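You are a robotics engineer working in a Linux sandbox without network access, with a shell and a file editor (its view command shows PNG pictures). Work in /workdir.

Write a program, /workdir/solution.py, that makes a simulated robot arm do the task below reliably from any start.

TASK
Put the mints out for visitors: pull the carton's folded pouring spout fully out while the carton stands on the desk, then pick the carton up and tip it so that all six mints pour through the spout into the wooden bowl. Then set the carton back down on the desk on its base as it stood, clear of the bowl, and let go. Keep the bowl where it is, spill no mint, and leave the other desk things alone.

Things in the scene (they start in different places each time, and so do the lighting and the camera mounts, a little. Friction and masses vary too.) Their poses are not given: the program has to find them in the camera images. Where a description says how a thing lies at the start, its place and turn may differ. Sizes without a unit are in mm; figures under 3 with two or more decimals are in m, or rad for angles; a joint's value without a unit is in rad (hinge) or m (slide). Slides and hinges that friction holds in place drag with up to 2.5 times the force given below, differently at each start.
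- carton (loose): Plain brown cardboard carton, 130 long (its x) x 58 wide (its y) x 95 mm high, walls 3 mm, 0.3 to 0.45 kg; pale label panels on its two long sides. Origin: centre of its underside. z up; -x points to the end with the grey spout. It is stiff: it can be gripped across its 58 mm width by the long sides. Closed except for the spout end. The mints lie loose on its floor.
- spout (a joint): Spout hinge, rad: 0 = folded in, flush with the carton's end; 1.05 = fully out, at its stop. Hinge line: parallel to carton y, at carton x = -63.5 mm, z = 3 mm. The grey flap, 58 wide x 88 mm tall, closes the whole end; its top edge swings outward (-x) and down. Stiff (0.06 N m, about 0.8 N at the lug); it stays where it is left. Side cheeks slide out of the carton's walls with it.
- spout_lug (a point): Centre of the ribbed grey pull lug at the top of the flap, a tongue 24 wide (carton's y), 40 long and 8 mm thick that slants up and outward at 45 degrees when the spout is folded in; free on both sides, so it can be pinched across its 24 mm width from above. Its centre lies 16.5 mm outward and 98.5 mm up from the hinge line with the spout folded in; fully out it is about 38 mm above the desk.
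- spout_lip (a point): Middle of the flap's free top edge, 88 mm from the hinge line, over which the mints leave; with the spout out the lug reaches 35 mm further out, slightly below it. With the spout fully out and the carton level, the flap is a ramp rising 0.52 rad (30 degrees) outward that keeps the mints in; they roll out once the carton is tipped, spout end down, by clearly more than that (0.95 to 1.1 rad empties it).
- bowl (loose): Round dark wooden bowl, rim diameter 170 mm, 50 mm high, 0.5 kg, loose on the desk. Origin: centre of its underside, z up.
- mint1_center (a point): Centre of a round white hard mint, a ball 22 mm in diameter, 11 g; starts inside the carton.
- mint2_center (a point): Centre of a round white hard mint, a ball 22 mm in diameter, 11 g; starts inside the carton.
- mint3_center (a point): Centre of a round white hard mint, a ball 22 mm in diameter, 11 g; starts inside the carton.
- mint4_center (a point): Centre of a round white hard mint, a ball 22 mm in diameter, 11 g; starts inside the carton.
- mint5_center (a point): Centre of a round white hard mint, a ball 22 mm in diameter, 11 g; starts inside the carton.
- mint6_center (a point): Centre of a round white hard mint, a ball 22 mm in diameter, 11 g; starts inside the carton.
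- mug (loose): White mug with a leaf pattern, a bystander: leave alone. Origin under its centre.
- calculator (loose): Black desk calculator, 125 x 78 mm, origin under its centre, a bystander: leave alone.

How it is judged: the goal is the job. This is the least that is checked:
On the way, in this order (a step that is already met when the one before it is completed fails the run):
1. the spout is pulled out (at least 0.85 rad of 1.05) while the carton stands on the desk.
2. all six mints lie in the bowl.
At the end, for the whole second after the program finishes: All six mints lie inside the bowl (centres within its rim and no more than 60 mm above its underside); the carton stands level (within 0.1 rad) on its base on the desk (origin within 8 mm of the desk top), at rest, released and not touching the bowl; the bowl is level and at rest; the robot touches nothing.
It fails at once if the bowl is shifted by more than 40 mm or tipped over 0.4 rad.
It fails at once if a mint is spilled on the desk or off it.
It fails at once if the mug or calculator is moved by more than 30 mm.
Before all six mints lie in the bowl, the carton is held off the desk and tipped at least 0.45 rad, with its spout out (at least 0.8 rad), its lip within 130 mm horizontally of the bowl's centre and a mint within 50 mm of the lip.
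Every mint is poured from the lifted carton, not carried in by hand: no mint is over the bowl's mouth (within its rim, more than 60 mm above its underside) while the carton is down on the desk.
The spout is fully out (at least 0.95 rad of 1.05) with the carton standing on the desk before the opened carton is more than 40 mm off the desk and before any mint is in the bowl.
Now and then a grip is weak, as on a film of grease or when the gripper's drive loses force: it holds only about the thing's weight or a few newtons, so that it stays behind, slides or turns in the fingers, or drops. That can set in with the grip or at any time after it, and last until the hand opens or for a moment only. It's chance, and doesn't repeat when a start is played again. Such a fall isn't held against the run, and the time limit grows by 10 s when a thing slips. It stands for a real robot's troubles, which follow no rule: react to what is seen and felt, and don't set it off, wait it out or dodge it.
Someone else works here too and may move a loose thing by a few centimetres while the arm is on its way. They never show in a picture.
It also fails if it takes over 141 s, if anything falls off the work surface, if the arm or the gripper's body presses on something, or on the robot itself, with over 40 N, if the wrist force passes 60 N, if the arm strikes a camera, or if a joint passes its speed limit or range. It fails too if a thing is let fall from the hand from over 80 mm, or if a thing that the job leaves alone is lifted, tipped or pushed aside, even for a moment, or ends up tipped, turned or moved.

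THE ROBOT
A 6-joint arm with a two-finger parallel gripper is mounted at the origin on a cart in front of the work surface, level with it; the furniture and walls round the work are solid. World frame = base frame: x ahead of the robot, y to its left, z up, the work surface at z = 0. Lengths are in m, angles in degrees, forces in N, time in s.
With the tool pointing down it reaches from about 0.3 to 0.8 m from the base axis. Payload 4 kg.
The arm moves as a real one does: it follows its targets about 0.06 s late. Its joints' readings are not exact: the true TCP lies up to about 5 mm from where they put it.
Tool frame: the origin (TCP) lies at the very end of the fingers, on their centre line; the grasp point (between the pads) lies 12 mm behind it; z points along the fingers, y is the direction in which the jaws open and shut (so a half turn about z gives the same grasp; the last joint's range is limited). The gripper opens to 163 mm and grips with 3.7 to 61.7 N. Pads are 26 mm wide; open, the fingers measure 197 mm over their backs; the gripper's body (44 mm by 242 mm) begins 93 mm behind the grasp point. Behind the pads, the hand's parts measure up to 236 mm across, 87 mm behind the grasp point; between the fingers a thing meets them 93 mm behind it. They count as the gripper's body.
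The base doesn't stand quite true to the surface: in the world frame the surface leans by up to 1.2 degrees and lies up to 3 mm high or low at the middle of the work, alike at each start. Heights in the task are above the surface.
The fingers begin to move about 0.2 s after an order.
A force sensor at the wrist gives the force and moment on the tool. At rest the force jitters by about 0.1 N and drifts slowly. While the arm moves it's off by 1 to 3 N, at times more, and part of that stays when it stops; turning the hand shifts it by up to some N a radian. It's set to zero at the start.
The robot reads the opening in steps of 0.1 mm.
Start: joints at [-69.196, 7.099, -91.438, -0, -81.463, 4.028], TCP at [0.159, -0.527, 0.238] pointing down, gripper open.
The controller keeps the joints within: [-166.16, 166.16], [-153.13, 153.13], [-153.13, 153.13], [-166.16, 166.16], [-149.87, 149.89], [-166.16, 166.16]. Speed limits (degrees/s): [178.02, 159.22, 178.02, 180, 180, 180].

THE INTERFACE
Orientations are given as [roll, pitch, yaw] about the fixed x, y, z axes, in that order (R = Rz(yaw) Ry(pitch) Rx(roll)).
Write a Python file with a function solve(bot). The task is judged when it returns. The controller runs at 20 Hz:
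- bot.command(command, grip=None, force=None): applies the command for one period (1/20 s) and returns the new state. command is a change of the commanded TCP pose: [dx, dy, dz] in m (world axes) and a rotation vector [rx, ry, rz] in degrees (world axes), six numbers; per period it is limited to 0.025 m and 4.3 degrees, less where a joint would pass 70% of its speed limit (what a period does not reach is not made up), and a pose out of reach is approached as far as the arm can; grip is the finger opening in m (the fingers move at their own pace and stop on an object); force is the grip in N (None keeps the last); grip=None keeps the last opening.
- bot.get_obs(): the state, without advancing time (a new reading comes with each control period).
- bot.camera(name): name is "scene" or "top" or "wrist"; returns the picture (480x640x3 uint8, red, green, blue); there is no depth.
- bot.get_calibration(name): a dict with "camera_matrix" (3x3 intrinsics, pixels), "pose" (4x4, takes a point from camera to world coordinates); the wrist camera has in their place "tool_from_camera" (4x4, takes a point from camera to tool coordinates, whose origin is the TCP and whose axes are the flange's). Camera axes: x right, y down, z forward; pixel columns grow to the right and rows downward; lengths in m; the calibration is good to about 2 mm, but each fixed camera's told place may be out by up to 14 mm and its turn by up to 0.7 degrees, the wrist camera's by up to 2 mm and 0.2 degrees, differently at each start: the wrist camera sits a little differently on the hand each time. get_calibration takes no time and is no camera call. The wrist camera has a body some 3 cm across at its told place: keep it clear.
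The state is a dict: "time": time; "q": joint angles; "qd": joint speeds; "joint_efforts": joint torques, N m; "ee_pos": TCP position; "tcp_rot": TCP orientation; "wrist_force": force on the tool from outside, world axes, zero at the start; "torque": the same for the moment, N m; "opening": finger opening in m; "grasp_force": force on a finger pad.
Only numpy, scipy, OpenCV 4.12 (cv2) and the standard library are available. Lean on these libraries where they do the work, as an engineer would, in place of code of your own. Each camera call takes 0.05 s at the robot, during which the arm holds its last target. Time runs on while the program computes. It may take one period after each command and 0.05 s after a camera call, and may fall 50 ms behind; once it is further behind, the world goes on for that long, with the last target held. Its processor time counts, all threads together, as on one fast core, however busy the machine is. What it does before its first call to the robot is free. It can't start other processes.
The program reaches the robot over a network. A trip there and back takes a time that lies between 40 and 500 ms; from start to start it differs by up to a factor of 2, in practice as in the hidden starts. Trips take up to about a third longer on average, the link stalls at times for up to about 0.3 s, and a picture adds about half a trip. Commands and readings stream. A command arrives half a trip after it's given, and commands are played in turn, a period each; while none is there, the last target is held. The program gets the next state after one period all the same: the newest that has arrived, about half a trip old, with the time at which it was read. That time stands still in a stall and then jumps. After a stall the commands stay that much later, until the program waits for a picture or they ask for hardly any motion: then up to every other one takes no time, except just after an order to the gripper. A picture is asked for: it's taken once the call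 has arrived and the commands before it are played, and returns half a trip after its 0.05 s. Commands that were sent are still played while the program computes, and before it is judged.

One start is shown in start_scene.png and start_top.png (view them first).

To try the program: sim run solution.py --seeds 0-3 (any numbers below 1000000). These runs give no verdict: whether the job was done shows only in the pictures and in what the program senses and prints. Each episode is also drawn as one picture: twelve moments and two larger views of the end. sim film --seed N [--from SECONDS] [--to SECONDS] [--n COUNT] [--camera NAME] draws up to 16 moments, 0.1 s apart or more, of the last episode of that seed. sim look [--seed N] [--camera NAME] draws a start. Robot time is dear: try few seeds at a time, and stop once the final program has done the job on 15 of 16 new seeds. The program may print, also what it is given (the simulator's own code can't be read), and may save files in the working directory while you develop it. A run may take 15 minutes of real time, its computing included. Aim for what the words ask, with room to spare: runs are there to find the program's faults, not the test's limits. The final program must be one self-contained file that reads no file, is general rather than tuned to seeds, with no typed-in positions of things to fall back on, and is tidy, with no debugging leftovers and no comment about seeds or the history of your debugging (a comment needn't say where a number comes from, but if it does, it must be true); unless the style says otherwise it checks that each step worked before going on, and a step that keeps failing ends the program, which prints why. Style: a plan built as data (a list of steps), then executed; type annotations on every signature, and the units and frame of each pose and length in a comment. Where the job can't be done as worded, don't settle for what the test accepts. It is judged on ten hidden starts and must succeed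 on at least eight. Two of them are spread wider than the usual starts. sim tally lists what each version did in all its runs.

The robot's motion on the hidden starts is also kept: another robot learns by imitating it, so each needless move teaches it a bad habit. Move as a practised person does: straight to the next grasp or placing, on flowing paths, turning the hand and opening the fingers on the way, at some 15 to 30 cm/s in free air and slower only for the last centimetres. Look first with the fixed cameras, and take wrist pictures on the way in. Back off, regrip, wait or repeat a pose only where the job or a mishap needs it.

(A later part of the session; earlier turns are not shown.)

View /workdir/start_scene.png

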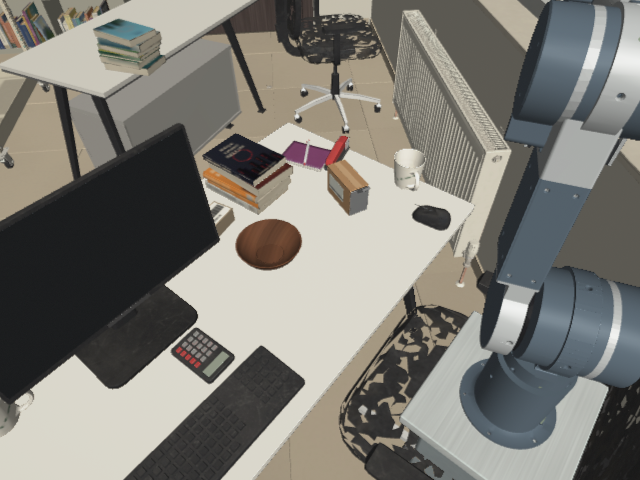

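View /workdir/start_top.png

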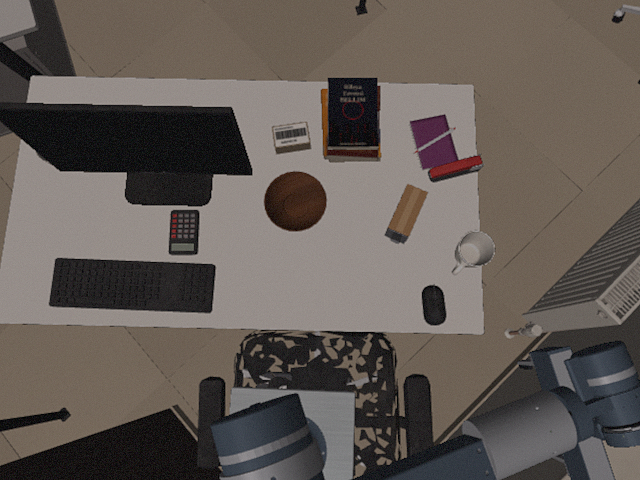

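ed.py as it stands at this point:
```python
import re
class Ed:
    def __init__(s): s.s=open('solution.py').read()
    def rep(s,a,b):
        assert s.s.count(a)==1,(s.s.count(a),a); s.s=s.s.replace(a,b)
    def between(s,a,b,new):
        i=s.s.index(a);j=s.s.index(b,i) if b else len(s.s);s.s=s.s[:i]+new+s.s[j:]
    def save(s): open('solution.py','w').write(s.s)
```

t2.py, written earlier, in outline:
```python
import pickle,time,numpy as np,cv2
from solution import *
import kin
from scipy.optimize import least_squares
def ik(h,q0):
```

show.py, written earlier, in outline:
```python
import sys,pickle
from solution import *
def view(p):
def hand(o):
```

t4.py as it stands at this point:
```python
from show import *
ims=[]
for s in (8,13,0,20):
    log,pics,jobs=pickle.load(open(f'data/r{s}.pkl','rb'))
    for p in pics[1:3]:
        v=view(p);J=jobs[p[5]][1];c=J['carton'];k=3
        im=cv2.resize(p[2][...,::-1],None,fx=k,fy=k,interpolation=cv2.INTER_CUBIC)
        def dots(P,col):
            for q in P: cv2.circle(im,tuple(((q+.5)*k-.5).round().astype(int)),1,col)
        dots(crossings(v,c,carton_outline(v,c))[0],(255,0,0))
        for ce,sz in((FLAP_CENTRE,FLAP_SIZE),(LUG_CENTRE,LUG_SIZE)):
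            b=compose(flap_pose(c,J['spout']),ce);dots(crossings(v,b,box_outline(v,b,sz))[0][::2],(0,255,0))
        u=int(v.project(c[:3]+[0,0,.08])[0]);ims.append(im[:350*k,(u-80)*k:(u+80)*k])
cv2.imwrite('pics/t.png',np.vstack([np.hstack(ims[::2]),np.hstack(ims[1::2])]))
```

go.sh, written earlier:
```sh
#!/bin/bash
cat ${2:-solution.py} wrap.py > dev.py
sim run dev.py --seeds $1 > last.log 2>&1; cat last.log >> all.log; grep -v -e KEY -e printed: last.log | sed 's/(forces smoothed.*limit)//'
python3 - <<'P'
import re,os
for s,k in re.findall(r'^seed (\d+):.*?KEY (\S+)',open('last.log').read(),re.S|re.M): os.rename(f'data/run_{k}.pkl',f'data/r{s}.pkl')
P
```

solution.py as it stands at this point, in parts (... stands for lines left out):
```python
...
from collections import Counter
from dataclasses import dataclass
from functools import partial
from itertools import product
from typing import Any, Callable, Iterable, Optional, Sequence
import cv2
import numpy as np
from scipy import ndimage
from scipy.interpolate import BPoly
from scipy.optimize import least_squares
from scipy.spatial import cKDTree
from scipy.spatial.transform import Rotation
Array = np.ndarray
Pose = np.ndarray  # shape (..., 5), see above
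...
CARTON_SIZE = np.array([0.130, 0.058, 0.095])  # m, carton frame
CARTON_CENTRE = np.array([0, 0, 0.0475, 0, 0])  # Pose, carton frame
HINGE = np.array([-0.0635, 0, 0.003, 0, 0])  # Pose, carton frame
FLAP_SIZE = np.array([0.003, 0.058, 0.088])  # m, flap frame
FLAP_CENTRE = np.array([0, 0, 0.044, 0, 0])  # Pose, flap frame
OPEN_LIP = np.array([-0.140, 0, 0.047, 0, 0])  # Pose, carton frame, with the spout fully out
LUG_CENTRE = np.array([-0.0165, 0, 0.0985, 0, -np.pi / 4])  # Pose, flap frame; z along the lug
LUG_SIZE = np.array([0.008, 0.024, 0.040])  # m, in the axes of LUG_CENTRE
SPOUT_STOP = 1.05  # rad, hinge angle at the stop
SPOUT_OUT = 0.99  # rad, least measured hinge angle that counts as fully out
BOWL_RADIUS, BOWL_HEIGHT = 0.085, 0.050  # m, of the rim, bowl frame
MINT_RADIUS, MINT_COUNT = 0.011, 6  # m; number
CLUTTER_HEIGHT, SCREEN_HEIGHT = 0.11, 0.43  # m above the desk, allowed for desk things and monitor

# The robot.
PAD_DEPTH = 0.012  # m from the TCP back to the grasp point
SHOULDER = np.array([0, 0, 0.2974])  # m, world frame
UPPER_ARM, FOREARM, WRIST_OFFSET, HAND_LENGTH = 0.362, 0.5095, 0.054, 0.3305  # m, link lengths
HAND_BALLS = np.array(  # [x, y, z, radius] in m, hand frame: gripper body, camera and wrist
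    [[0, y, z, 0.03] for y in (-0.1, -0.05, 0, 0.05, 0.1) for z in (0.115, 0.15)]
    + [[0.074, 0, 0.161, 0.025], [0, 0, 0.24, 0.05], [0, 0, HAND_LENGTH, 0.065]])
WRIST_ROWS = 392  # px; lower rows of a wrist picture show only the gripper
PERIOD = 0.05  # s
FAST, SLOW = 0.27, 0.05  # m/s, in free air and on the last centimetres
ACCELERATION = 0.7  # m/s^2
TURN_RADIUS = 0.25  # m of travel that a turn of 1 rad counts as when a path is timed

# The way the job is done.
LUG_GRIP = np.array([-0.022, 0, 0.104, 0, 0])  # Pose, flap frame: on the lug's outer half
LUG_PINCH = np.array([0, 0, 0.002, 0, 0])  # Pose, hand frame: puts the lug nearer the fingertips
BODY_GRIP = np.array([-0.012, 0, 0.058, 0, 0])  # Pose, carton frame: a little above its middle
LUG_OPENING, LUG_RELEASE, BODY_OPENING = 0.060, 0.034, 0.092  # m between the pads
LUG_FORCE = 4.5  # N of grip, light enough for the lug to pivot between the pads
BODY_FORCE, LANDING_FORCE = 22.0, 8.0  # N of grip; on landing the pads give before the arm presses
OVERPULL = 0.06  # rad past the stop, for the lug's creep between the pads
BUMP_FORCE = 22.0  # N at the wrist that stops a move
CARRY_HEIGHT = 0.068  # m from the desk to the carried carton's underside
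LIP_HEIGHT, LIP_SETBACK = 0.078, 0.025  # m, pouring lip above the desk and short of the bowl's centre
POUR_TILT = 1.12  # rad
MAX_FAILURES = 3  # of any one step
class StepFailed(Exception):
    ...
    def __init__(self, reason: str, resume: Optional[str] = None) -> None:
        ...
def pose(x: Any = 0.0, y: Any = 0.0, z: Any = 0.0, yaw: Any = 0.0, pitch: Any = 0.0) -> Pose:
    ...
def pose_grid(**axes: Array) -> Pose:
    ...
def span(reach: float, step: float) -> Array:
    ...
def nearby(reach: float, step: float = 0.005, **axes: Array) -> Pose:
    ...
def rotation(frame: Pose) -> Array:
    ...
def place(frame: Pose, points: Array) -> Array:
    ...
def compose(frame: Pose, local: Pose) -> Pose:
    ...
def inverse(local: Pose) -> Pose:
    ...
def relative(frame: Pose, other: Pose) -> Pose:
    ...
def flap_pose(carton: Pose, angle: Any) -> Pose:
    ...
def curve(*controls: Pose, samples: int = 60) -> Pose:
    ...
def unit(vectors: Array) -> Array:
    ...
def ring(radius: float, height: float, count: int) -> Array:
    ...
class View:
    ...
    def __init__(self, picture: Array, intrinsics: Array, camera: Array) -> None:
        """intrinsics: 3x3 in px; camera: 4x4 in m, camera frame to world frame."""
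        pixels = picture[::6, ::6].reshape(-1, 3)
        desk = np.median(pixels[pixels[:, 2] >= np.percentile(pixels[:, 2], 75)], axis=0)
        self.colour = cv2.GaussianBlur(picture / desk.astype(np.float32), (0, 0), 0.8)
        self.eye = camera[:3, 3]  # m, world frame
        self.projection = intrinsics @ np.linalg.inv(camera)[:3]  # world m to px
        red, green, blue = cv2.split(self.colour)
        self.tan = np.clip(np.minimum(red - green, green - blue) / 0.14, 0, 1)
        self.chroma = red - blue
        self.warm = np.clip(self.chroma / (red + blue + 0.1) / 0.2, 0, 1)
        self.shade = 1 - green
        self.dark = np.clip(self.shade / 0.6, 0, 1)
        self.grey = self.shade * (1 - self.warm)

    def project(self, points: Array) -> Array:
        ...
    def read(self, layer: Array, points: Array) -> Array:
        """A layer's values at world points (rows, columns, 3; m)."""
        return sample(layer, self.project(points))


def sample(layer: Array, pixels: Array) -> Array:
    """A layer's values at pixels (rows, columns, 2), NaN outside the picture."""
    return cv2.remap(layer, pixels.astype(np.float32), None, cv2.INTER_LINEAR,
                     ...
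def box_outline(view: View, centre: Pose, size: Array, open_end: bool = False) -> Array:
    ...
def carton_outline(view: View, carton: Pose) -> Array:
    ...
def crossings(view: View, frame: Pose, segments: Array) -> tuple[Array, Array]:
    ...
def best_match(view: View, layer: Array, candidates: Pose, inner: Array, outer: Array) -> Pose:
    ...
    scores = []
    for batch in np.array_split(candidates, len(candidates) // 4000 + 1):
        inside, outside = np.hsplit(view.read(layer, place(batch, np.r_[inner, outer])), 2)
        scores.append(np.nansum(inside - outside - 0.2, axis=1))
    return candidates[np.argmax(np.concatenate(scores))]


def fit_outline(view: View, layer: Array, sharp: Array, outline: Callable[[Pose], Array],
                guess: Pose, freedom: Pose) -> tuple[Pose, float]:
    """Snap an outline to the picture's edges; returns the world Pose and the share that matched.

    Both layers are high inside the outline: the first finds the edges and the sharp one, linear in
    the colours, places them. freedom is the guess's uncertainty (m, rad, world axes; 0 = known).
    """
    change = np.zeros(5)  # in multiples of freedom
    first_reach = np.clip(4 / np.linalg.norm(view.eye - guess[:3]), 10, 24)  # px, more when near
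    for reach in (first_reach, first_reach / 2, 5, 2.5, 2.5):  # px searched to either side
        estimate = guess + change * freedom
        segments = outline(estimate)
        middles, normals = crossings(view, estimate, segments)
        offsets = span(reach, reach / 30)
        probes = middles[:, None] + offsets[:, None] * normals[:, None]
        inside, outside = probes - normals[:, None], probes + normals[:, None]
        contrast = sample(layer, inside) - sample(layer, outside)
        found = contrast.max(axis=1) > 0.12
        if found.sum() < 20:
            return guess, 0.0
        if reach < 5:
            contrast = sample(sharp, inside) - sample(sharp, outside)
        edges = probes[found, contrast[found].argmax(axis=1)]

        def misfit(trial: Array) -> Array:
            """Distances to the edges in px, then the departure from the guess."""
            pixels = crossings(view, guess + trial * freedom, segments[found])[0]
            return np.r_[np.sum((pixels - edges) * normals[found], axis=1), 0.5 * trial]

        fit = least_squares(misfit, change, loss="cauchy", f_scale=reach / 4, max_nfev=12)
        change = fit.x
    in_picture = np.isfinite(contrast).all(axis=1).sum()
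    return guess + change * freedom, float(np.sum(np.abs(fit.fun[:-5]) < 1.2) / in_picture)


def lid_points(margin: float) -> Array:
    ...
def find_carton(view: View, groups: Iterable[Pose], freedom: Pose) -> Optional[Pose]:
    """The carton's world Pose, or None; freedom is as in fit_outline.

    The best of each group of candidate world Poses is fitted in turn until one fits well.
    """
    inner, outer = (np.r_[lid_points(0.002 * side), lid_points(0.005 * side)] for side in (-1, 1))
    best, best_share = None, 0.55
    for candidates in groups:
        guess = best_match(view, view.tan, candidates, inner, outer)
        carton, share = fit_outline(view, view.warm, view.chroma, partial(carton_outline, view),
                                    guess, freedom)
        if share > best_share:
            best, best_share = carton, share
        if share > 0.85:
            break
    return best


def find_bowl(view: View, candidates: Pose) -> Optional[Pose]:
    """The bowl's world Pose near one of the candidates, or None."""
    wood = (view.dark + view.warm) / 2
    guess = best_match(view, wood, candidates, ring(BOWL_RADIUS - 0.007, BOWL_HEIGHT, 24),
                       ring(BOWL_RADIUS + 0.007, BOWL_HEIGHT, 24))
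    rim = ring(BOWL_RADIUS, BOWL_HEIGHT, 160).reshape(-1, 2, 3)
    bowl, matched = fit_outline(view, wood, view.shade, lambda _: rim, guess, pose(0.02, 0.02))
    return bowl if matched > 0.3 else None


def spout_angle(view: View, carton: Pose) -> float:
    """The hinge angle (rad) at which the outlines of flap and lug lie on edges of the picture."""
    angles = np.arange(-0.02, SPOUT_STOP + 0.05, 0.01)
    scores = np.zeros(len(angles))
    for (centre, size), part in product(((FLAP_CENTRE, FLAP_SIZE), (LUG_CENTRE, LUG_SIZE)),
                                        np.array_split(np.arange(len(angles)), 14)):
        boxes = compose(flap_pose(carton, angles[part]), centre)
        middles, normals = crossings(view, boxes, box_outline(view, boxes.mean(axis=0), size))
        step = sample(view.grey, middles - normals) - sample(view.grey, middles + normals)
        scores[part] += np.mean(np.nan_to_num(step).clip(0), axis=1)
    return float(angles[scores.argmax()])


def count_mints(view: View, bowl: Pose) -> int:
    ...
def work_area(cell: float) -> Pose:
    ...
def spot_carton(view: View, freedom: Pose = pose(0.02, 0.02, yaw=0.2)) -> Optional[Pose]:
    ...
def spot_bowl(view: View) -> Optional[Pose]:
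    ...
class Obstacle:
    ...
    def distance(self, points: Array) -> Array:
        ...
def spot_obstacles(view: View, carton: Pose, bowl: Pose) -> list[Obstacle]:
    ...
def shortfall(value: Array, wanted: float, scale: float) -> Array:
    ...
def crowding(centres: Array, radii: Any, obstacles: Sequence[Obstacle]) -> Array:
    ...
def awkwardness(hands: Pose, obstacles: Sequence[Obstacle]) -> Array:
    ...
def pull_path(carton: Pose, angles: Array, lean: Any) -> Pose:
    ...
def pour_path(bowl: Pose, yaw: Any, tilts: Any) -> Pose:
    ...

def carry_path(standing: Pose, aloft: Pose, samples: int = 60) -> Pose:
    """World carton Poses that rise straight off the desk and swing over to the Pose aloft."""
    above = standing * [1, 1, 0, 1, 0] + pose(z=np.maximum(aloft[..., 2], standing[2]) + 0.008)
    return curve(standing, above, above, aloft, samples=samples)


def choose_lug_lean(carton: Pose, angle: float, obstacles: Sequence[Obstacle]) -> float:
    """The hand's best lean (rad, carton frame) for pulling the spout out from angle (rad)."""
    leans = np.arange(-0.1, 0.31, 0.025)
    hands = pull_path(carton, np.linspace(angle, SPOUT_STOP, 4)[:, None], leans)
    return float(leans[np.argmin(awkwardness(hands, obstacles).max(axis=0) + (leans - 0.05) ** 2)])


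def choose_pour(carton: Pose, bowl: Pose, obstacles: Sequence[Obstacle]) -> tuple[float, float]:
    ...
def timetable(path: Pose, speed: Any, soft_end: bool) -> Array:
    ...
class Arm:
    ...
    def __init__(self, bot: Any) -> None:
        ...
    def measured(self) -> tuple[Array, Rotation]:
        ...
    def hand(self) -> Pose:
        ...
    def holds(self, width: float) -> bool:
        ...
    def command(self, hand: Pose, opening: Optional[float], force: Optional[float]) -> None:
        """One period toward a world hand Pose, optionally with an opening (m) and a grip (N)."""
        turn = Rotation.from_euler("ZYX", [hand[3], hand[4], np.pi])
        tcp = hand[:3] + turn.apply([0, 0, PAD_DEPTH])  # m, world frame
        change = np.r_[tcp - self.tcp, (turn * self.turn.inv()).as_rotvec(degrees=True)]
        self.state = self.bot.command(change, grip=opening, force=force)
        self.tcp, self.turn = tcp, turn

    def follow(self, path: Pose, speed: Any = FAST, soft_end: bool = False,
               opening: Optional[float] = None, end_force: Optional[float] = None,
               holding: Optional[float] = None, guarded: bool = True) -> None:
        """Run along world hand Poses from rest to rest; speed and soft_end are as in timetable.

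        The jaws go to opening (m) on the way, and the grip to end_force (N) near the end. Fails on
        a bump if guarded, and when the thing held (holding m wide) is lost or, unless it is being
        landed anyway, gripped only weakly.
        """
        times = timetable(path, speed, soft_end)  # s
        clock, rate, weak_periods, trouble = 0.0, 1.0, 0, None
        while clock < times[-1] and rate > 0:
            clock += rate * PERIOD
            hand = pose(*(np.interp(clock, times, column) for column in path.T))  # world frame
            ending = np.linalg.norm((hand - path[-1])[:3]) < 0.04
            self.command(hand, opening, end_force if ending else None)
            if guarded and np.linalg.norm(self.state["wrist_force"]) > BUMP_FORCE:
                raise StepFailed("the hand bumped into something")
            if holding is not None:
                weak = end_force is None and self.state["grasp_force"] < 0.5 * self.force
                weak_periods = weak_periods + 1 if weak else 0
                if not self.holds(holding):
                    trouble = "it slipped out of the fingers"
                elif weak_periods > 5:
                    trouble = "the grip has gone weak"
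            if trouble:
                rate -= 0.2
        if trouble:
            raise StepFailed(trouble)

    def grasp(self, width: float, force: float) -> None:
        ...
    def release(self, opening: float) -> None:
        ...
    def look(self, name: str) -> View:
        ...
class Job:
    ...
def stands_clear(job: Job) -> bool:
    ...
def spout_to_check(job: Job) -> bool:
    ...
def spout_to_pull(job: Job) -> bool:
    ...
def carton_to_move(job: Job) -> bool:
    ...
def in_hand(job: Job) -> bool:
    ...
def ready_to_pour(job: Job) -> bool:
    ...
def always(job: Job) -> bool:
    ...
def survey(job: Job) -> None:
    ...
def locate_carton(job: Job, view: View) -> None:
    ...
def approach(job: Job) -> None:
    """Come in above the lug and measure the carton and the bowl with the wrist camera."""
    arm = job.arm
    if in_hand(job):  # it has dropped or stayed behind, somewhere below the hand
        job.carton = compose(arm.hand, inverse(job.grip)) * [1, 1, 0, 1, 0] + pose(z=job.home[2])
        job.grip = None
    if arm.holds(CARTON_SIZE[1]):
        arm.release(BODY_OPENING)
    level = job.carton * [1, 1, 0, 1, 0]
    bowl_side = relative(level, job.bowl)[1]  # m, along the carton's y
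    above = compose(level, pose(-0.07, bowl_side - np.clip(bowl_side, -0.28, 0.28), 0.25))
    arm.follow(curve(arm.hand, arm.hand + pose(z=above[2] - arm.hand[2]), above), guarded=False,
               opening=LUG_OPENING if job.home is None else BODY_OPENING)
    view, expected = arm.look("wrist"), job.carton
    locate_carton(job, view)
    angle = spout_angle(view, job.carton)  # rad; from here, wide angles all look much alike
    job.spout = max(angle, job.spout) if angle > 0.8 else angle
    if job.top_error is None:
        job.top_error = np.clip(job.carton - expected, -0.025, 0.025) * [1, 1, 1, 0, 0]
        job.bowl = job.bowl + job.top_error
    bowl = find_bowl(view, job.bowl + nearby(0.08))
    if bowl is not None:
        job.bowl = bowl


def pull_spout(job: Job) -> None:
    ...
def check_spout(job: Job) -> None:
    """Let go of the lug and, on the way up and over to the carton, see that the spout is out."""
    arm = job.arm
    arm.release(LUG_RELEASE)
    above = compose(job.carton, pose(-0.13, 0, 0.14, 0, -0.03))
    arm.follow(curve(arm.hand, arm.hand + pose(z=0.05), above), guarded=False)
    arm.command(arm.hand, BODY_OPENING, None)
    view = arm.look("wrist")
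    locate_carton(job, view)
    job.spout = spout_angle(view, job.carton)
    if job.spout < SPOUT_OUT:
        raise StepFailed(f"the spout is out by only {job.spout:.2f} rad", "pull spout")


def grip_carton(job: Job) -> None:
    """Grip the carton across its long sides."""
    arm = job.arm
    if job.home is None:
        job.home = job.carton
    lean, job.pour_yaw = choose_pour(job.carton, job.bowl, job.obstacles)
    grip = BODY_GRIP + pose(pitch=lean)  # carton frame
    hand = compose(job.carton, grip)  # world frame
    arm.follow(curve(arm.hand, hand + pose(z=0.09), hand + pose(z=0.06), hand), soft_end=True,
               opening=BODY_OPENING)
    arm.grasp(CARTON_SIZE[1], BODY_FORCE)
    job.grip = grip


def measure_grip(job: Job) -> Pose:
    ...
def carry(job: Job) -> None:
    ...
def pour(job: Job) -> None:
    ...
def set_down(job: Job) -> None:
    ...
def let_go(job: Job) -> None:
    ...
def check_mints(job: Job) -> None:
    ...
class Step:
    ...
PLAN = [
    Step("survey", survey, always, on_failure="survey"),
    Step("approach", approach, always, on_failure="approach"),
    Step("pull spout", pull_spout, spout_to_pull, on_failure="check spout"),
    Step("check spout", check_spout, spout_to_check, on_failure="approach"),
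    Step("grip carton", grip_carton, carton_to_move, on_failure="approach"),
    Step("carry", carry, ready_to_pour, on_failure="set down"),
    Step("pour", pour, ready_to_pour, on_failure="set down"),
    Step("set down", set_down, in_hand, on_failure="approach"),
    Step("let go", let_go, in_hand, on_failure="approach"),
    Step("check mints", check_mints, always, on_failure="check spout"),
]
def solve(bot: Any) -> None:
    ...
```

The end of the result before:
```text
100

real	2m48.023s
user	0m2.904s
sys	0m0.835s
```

```bash
cd /workdir; python3 - <<'E'
from ed import Ed
e=Ed()
e.rep("        self.chroma = red - blue\n","");e.rep("self.chroma / (red","(red - blue) / (red")
e.rep("        self.shade = 1 - green\n        self.dark = np.clip(self.shade / 0.6, 0, 1)\n        self.grey = self.shade * (1 - self.warm)\n","        self.dark = np.clip((1 - green) / 0.6, 0, 1)\n        self.grey = np.minimum(3 * self.dark, 1) * (1 - self.warm)\n")
e.between("def fit_outline","    change = np.zeros",'''def fit_outline(view: View, layer: Array, outline: Callable[[Pose], Array], guess: Pose,
                freedom: Pose) -> tuple[Pose, float]:
    """Snap an outline to the picture's edges; returns the world Pose and the share that matched.

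    The layer is high inside the outline; freedom is the guess's uncertainty (m, rad; 0 = known).
    """
''')
e.rep("            contrast = sample(sharp, inside) - sample(sharp, outside)\n","            on_edge = contrast > 0.4 * contrast.max(axis=1, keepdims=True)\n            contrast = on_edge * view.colour_step(inside, outside)\n")
e.rep("fit_outline(view, view.warm, view.chroma, partial(carton_outline, view),\n                                    guess, freedom)","fit_outline(view, view.warm, partial(carton_outline, view), guess, freedom)")
e.rep("wood, view.shade, lambda","wood, lambda")
e.rep("        return sample(layer, self.project(points))\n",'''        return sample(layer, self.project(points))

    def colour_step(self, inside: Array, outside: Array) -> Array:
        """How much the colours differ between two sets of pixels (rows, columns, 2)."""
        return np.linalg.norm(sample(self.colour, inside) - sample(self.colour, outside), axis=2)
''')
e.between("        step = sample(view.grey, middles","    return float(angles",'''        step = np.sqrt(view.colour_step(middles - normals, middles + normals))
        scores[part] += np.mean(np.nan_to_num(step * sample(view.grey, middles - 2 * normals)), 1)
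''')
e.rep("WRIST_ROWS = 392","WRIST_ROWS = 420")
e.between("    above = compose(job.carton, pose(-0.13","    view = arm.look",'''    lean, _ = choose_pour(job.carton, job.bowl, job.obstacles)
    above = compose(job.carton, pose(-0.05, 0, 0.14, 0, np.clip(lean, 0, 0.2)))  # world frame
    arm.follow(rise_path(arm.hand, above), end_opening=BODY_OPENING, guarded=False)
''')
e.rep("curve(arm.hand, arm.hand + pose(z=above[2] - arm.hand[2]), above), guarded=False,","rise_path(arm.hand, above), guarded=False,")
e.rep("def choose_lug_lean",'''def rise_path(hand: Pose, above: Pose) -> Pose:
    """World hand Poses that start upward and arrive level at the Pose above."""
    return curve(hand, hand + pose(z=above[2] - hand[2]), above)


def choose_lug_lean''')
e.between("    def follow(","        times = timetable",'''    def follow(self, path: Pose, speed: Any = FAST, soft_end: bool = False,
               opening: Optional[float] = None, end_opening: Optional[float] = None,
               end_force: Optional[float] = None, holding: Optional[float] = None,
               guarded: bool = True) -> None:
        """Run along world hand Poses from rest to rest; speed and soft_end are as in timetable.

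        The jaws go to opening (m) on the way, and to end_opening (m) or end_force (N) near the
        end. Fails on a bump if guarded, and when the thing held (holding m wide) is lost or,
        unless it is being landed anyway, gripped only weakly.
        """
''')
e.rep("            self.command(hand, opening, end_force if ending else None)\n","            self.command(hand, end_opening if ending and end_opening else opening,\n                         end_force if ending else None)\n")
e.rep("curve(arm.hand, hand + pose(z=0.09), hand + pose(z=0.06), hand), soft_end=True,\n               opening","curve(arm.hand, hand + pose(z=0.07), hand + pose(z=0.05), hand), soft_end=True,\n               opening")
e.rep("SPOUT_OUT = 0.99","SPOUT_OUT = 0.98")
e.save()
E
cat > t6.py <<'E'
from t2 import *
from scipy.optimize import least_squares
d=pickle.load(open('data/s2.pkl','rb'));ref=cv2.cvtColor(d['top'],7)
sift=cv2.SIFT_create();k0,d0=sift.detectAndCompute(ref,(np.indices(ref.shape)[0]<330).astype(np.uint8))
rows=[];keep=[]
for s in range(100,200):
    im=cv2.imread(f'looks/{s}.png')[...,::-1].copy();k,de=sift.detectAndCompute(cv2.cvtColor(im,7),None)
    m=[a for a,b in cv2.BFMatcher().knnMatch(de,d0,k=2) if a.distance<.75*b.distance]
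    H,_=cv2.estimateAffine2D(np.float32([k[a.queryIdx].pt for a in m]),np.float32([k0[a.trainIdx].pt for a in m]))
    im=cv2.warpAffine(im,H,(640,480),borderMode=cv2.BORDER_REPLICATE)
    v=View(im,d['c_top']['camera_matrix'],d['c_top']['pose']);c=spot_carton(v);b=spot_bowl(v)
    if c is None or b is None: print(s,'MISS',c,b);continue
    ob=spot_obstacles(v,c,b);l=choose_lug_lean(c,0,ob);g,y=choose_pour(c,b,ob);G=BODY_GRIP+pose(pitch=g)
    P=pour_path(b,y,np.linspace(0,POUR_TILT,5))
    Hs=np.r_[pull_path(c,np.linspace(0,1.11,3),l),compose(carry_path(c,P[0],4),G),compose(P,G)]
    q=np.array([0,0,-100,0,-80,0.]);Q=[];fe=[]
    for h in Hs: q=ik(h,q);Q.append(q);fe.append(kin.fk(q,KP,True)[2][2])
    Q=np.array(Q);B=place(Hs,HAND_BALLS[:,:3])
    cl=[min((o.distance(B)-HAND_BALLS[:,3]).min(),(o.distance(np.array(fe))-.07).min(),.2) for o in ob]
    cc=min((ob[0].distance(place(P,pose(x=span(.045,.045),z=.025)[:,:3]))-.035).min(),.2)
    lug=Hs[2]
    rows.append([s,*c[[0,1,3]],*b[:2],np.linalg.norm((c-b)[:2]),*lug[:2],np.linalg.norm((lug-b)[:2]),l,g,y,*cl,cc,Q[:,2].min(),Q[:,2].max(),Q[:,4].max(),abs(Q[:,5]).max()])
R=np.array(rows);N='seed cx cy cyaw bx by dist lugx lugy lugbowl luglean glean pyaw clut mon cartclut q3min q3max q5max q6'.split()
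for i,n in enumerate(N[1:],1):
    o=np.argsort(R[:,i]);print(n,[(int(R[j,0]),round(float(R[j,i]),3)) for j in [*o[:3],*o[-3:]]])
E
OMP_NUM_THREADS=1 python3 t6.py
```

```bash
cd /workdir; ./go.sh 6,8,16,18 | grep -v drawn | cut -c1-170; cat > t4.py <<'E'
from show import *
top=[];bot=[]
for s in sys.argv[1:]:
    log,pics,jobs=pickle.load(open(f'data/r{s}.pkl','rb'))
    p=[p for p in pics if p[0]=='check spout'][0]
    v=view(p);J=jobs[p[5]][1];c=J['carton'];k=3
    im=cv2.resize(p[2][...,::-1],None,fx=k,fy=k,interpolation=cv2.INTER_CUBIC)
    def dots(P,col):
        for q in P: cv2.circle(im,tuple(((q+.5)*k-.5).round().astype(int)),1,col)
    dots(crossings(v,c,carton_outline(v,c))[0],(255,0,0))
    for ce,sz in((FLAP_CENTRE,FLAP_SIZE),(LUG_CENTRE,LUG_SIZE)):
        b=compose(flap_pose(c,spout_angle(v,c)),ce);dots(crossings(v,b,box_outline(v,b,sz))[0][::2],(0,255,0))
    top.append(im[260*k:430*k,240*k:400*k]);bot.append(cv2.resize(pics[1][2][...,::-1],(480,360)))
cv2.imwrite('pics/t.png',np.vstack([np.hstack(top),np.hstack(bot)]))
E
python3 t4.py 6 8 16 18
```

View /workdir/pics/t.png

```text
cx [(196, 0.496), (181, 0.496), (157, 0.501), (146, 0.678), (126, 0.686), (193, 0.691)]
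cy [(176, -0.354), (170, -0.334), (165, -0.313), (167, 0.136), (174, 0.137), (171, 0.137)]
cyaw [(199, -0.79), (156, -0.698), (139, -0.605), (103, 0.426), (129, 0.484), (138, 0.534)]
bx [(132, 0.498), (146, 0.505), (152, 0.506), (111, 0.668), (116, 0.674), (162, 0.688)]
by [(185, -0.333), (144, -0.325), (107, -0.318), (162, 0.134), (191, 0.137), (150, 0.139)]
dist [(113, 0.145), (147, 0.148), (148, 0.154), (142, 0.395), (167, 0.401), (174, 0.44)]
lugx [(181, 0.332), (196, 0.333), (151, 0.347), (126, 0.524), (146, 0.539), (193, 0.548)]
lugy [(125, -0.325), (179, -0.314), (176, -0.301), (193, 0.158), (164, 0.159), (100, 0.186)]
lugbowl [(124, 0.187), (194, 0.206), (189, 0.21), (100, 0.44), (168, 0.464), (174, 0.475)]
luglean [(146, -0.1), (193, -0.1), (125, -0.05), (161, 0.225), (150, 0.3), (115, 0.3)]
glean [(102, -0.2), (112, -0.2), (126, -0.2), (191, 0.5), (182, 0.5), (181, 0.5)]
pyaw [(193, -2.643), (162, -2.083), (157, -1.97), (164, 1.523), (117, 1.544), (171, 1.574)]
clut [(165, 0.007), (167, 0.007), (177, 0.007), (105, 0.083), (190, 0.083), (123, 0.094)]
mon [(162, -0.053), (116, -0.019), (126, -0.004), (190, 0.2), (189, 0.2), (199, 0.2)]
cartclut [(193, 0.002), (130, 0.003), (127, 0.008), (181, 0.2), (182, 0.2), (177, 0.2)]
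q3min [(168, -133.563), (136, -129.743), (179, -129.662), (150, -100.69), (161, -98.327), (135, -97.651)]
q3max [(128, -89.773), (166, -86.504), (184, -85.78), (193, -39.907), (130, -37.727), (173, -36.822)]
q5max [(150, -70.787), (115, -68.418), (161, -67.586), (171, -48.773), (179, -48.005), (167, -47.432)]
q6 [(146, 82.359), (179, 98.187), (189, 99.352), (193, 138.354), (104, 138.86), (157, 140.196)]
```

```text
seed 6: ran (30.16 s, 0.41 s of it while the program computed)
  peaks : {'wrist_N': 13.41, 'joint_speed': 0.48}
    [0.7 survey F0] carton=[0.5397 0.1066 0.     0.0972 0.    ] bowl=[ 0.583  -0.1368  0.      0.      0.    ] bowl_from_top=[ 0.583  -0.1368  0.      0.      0.    ] spo
    [5.2 approach F4] carton=[ 0.5386  0.1132 -0.0049  0.094   0.    ] bowl=[ 0.583  -0.131  -0.0049  0.      0.    ] top_error=[-0.0011  0.0066 -0.0049 -0.      0.    ] 
    [8.6 pull spout F6] 
    [11.7 check spout F7] carton=[ 0.538   0.111  -0.0065  0.0944  0.    ] spout=1.03
    [13.8 grip carton F5] grip=[-0.012  0.     0.058  0.     0.   ] pour_yaw=1.4444
    [17.1 carry F7] grip=[-0.0119  0.      0.0562  0.      0.0038]
    [21.0 pour F8] poured=True
    [25.1 set down F7] grip=[-0.0125  0.      0.0559  0.      0.0013]
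    [27.7 let go F15] carton=[ 0.5379  0.111  -0.0071  0.0985  0.    ]
    [28.6 check mints F0] 
    Done: the mints are in the bowl and the carton stands on the desk.
seed 8: ran (31.62 s, 0.41 s of it while the program computed)
  peaks : {'wrist_N': 6.28, 'joint_speed': 0.43}
    [0.9 survey F0] carton=[0.4976 0.1558 0.     0.6233 0.    ] bowl=[ 0.6513 -0.2091  0.      0.      0.    ] bowl_from_top=[ 0.6513 -0.2091  0.      0.      0.    ] spo
    [5.4 approach F6] carton=[ 0.4914  0.1688 -0.01    0.6419  0.    ] bowl=[ 0.6501 -0.1981 -0.01    0.      0.    ] top_error=[-0.0062  0.013  -0.01    0.      0.    ] 
    [9.2 pull spout F8] 
    [12.4 check spout F7] carton=[ 0.4926  0.1687 -0.0059  0.6327  0.    ] spout=1.05
    [14.5 grip carton F6] grip=[-0.012  0.     0.058  0.     0.2  ] pour_yaw=1.8327
    [18.0 carry F9] grip=[-0.0096 -0.      0.0569  0.      0.1998]
    [21.9 pour F8] poured=True
    [26.2 set down F9] grip=[-0.0115 -0.      0.0561  0.      0.1971]
    [29.1 let go F7] carton=[ 0.4882  0.1665 -0.0091  0.6299  0.    ]
    [30.0 check mints F0] 
    Done: the mints are in the bowl and the carton stands on the desk.
seed 16: ran (29.74 s, 0.43 s of it while the program computed)
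  peaks : {'wrist_N': 6.77, 'joint_speed': 0.43}
    [0.8 survey F0] carton=[ 0.5006 -0.1922  0.     -0.1073  0.    ] bowl=[0.5116 0.1103 0.     0.     0.    ] bowl_from_top=[0.5116 0.1103 0.     0.     0.    ] spout=0.
    [4.3 approach F3] carton=[ 0.5088 -0.1747 -0.0071 -0.1032  0.    ] bowl=[ 0.5152  0.1305 -0.0071  0.      0.    ] top_error=[ 0.0082  0.0175 -0.0071  0.      0.    ] 
    [7.7 pull spout F8] 
    [11.0 check spout F3] carton=[ 0.5053 -0.1743 -0.0029 -0.103   0.    ] spout=1.02
    [13.2 grip carton F3] grip=[-0.012  0.     0.058  0.     0.5  ] pour_yaw=-1.453
    [16.5 carry F9] grip=[-0.0113 -0.      0.0557  0.      0.5052]
    [20.2 pour F6] poured=True
    [24.5 set down F6] grip=[-0.0105  0.      0.0579  0.      0.5052]
    [27.3 let go F7] carton=[ 0.5057 -0.1742 -0.0032 -0.1063  0.    ]
    [28.0 check mints F0] 
    Done: the mints are in the bowl and the carton stands on the desk.
seed 18: ran (31.79 s, 0.42 s of it while the program computed)
  peaks : {'wrist_N': 9.8, 'joint_speed': 0.47}
    [0.8 survey F0] carton=[ 0.4875 -0.2031  0.      0.3081  0.    ] bowl=[0.5651 0.1078 0.     0.     0.    ] bowl_from_top=[0.5651 0.1078 0.     0.     0.    ] spout=0.
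    [4.6 approach F3] carton=[ 0.4847 -0.2095 -0.0046  0.3242  0.    ] bowl=[ 0.5623  0.1013 -0.0046  0.      0.    ] top_error=[-0.0028 -0.0064 -0.0046  0.      0.    ] 
    [8.1 pull spout F4] 
    [11.3 check spout F4] carton=[ 0.4828 -0.2121 -0.003   0.3234  0.    ] spout=1.05
    [13.6 grip carton F4] grip=[-0.012  0.     0.058  0.     0.5  ] pour_yaw=-1.7766
    [17.9 carry F6] grip=[-0.0111 -0.      0.0555  0.      0.5043]
    [21.7 pour F5] poured=True
    [26.5 set down F6] grip=[-0.0108  0.      0.0565  0.      0.506 ]
    [29.3 let go F9] carton=[ 0.4826 -0.2134 -0.004   0.3196  0.    ]
    [30.1 check mints F0] 
    Done: the mints are in the bowl and the carton stands on the desk.
4 run
```

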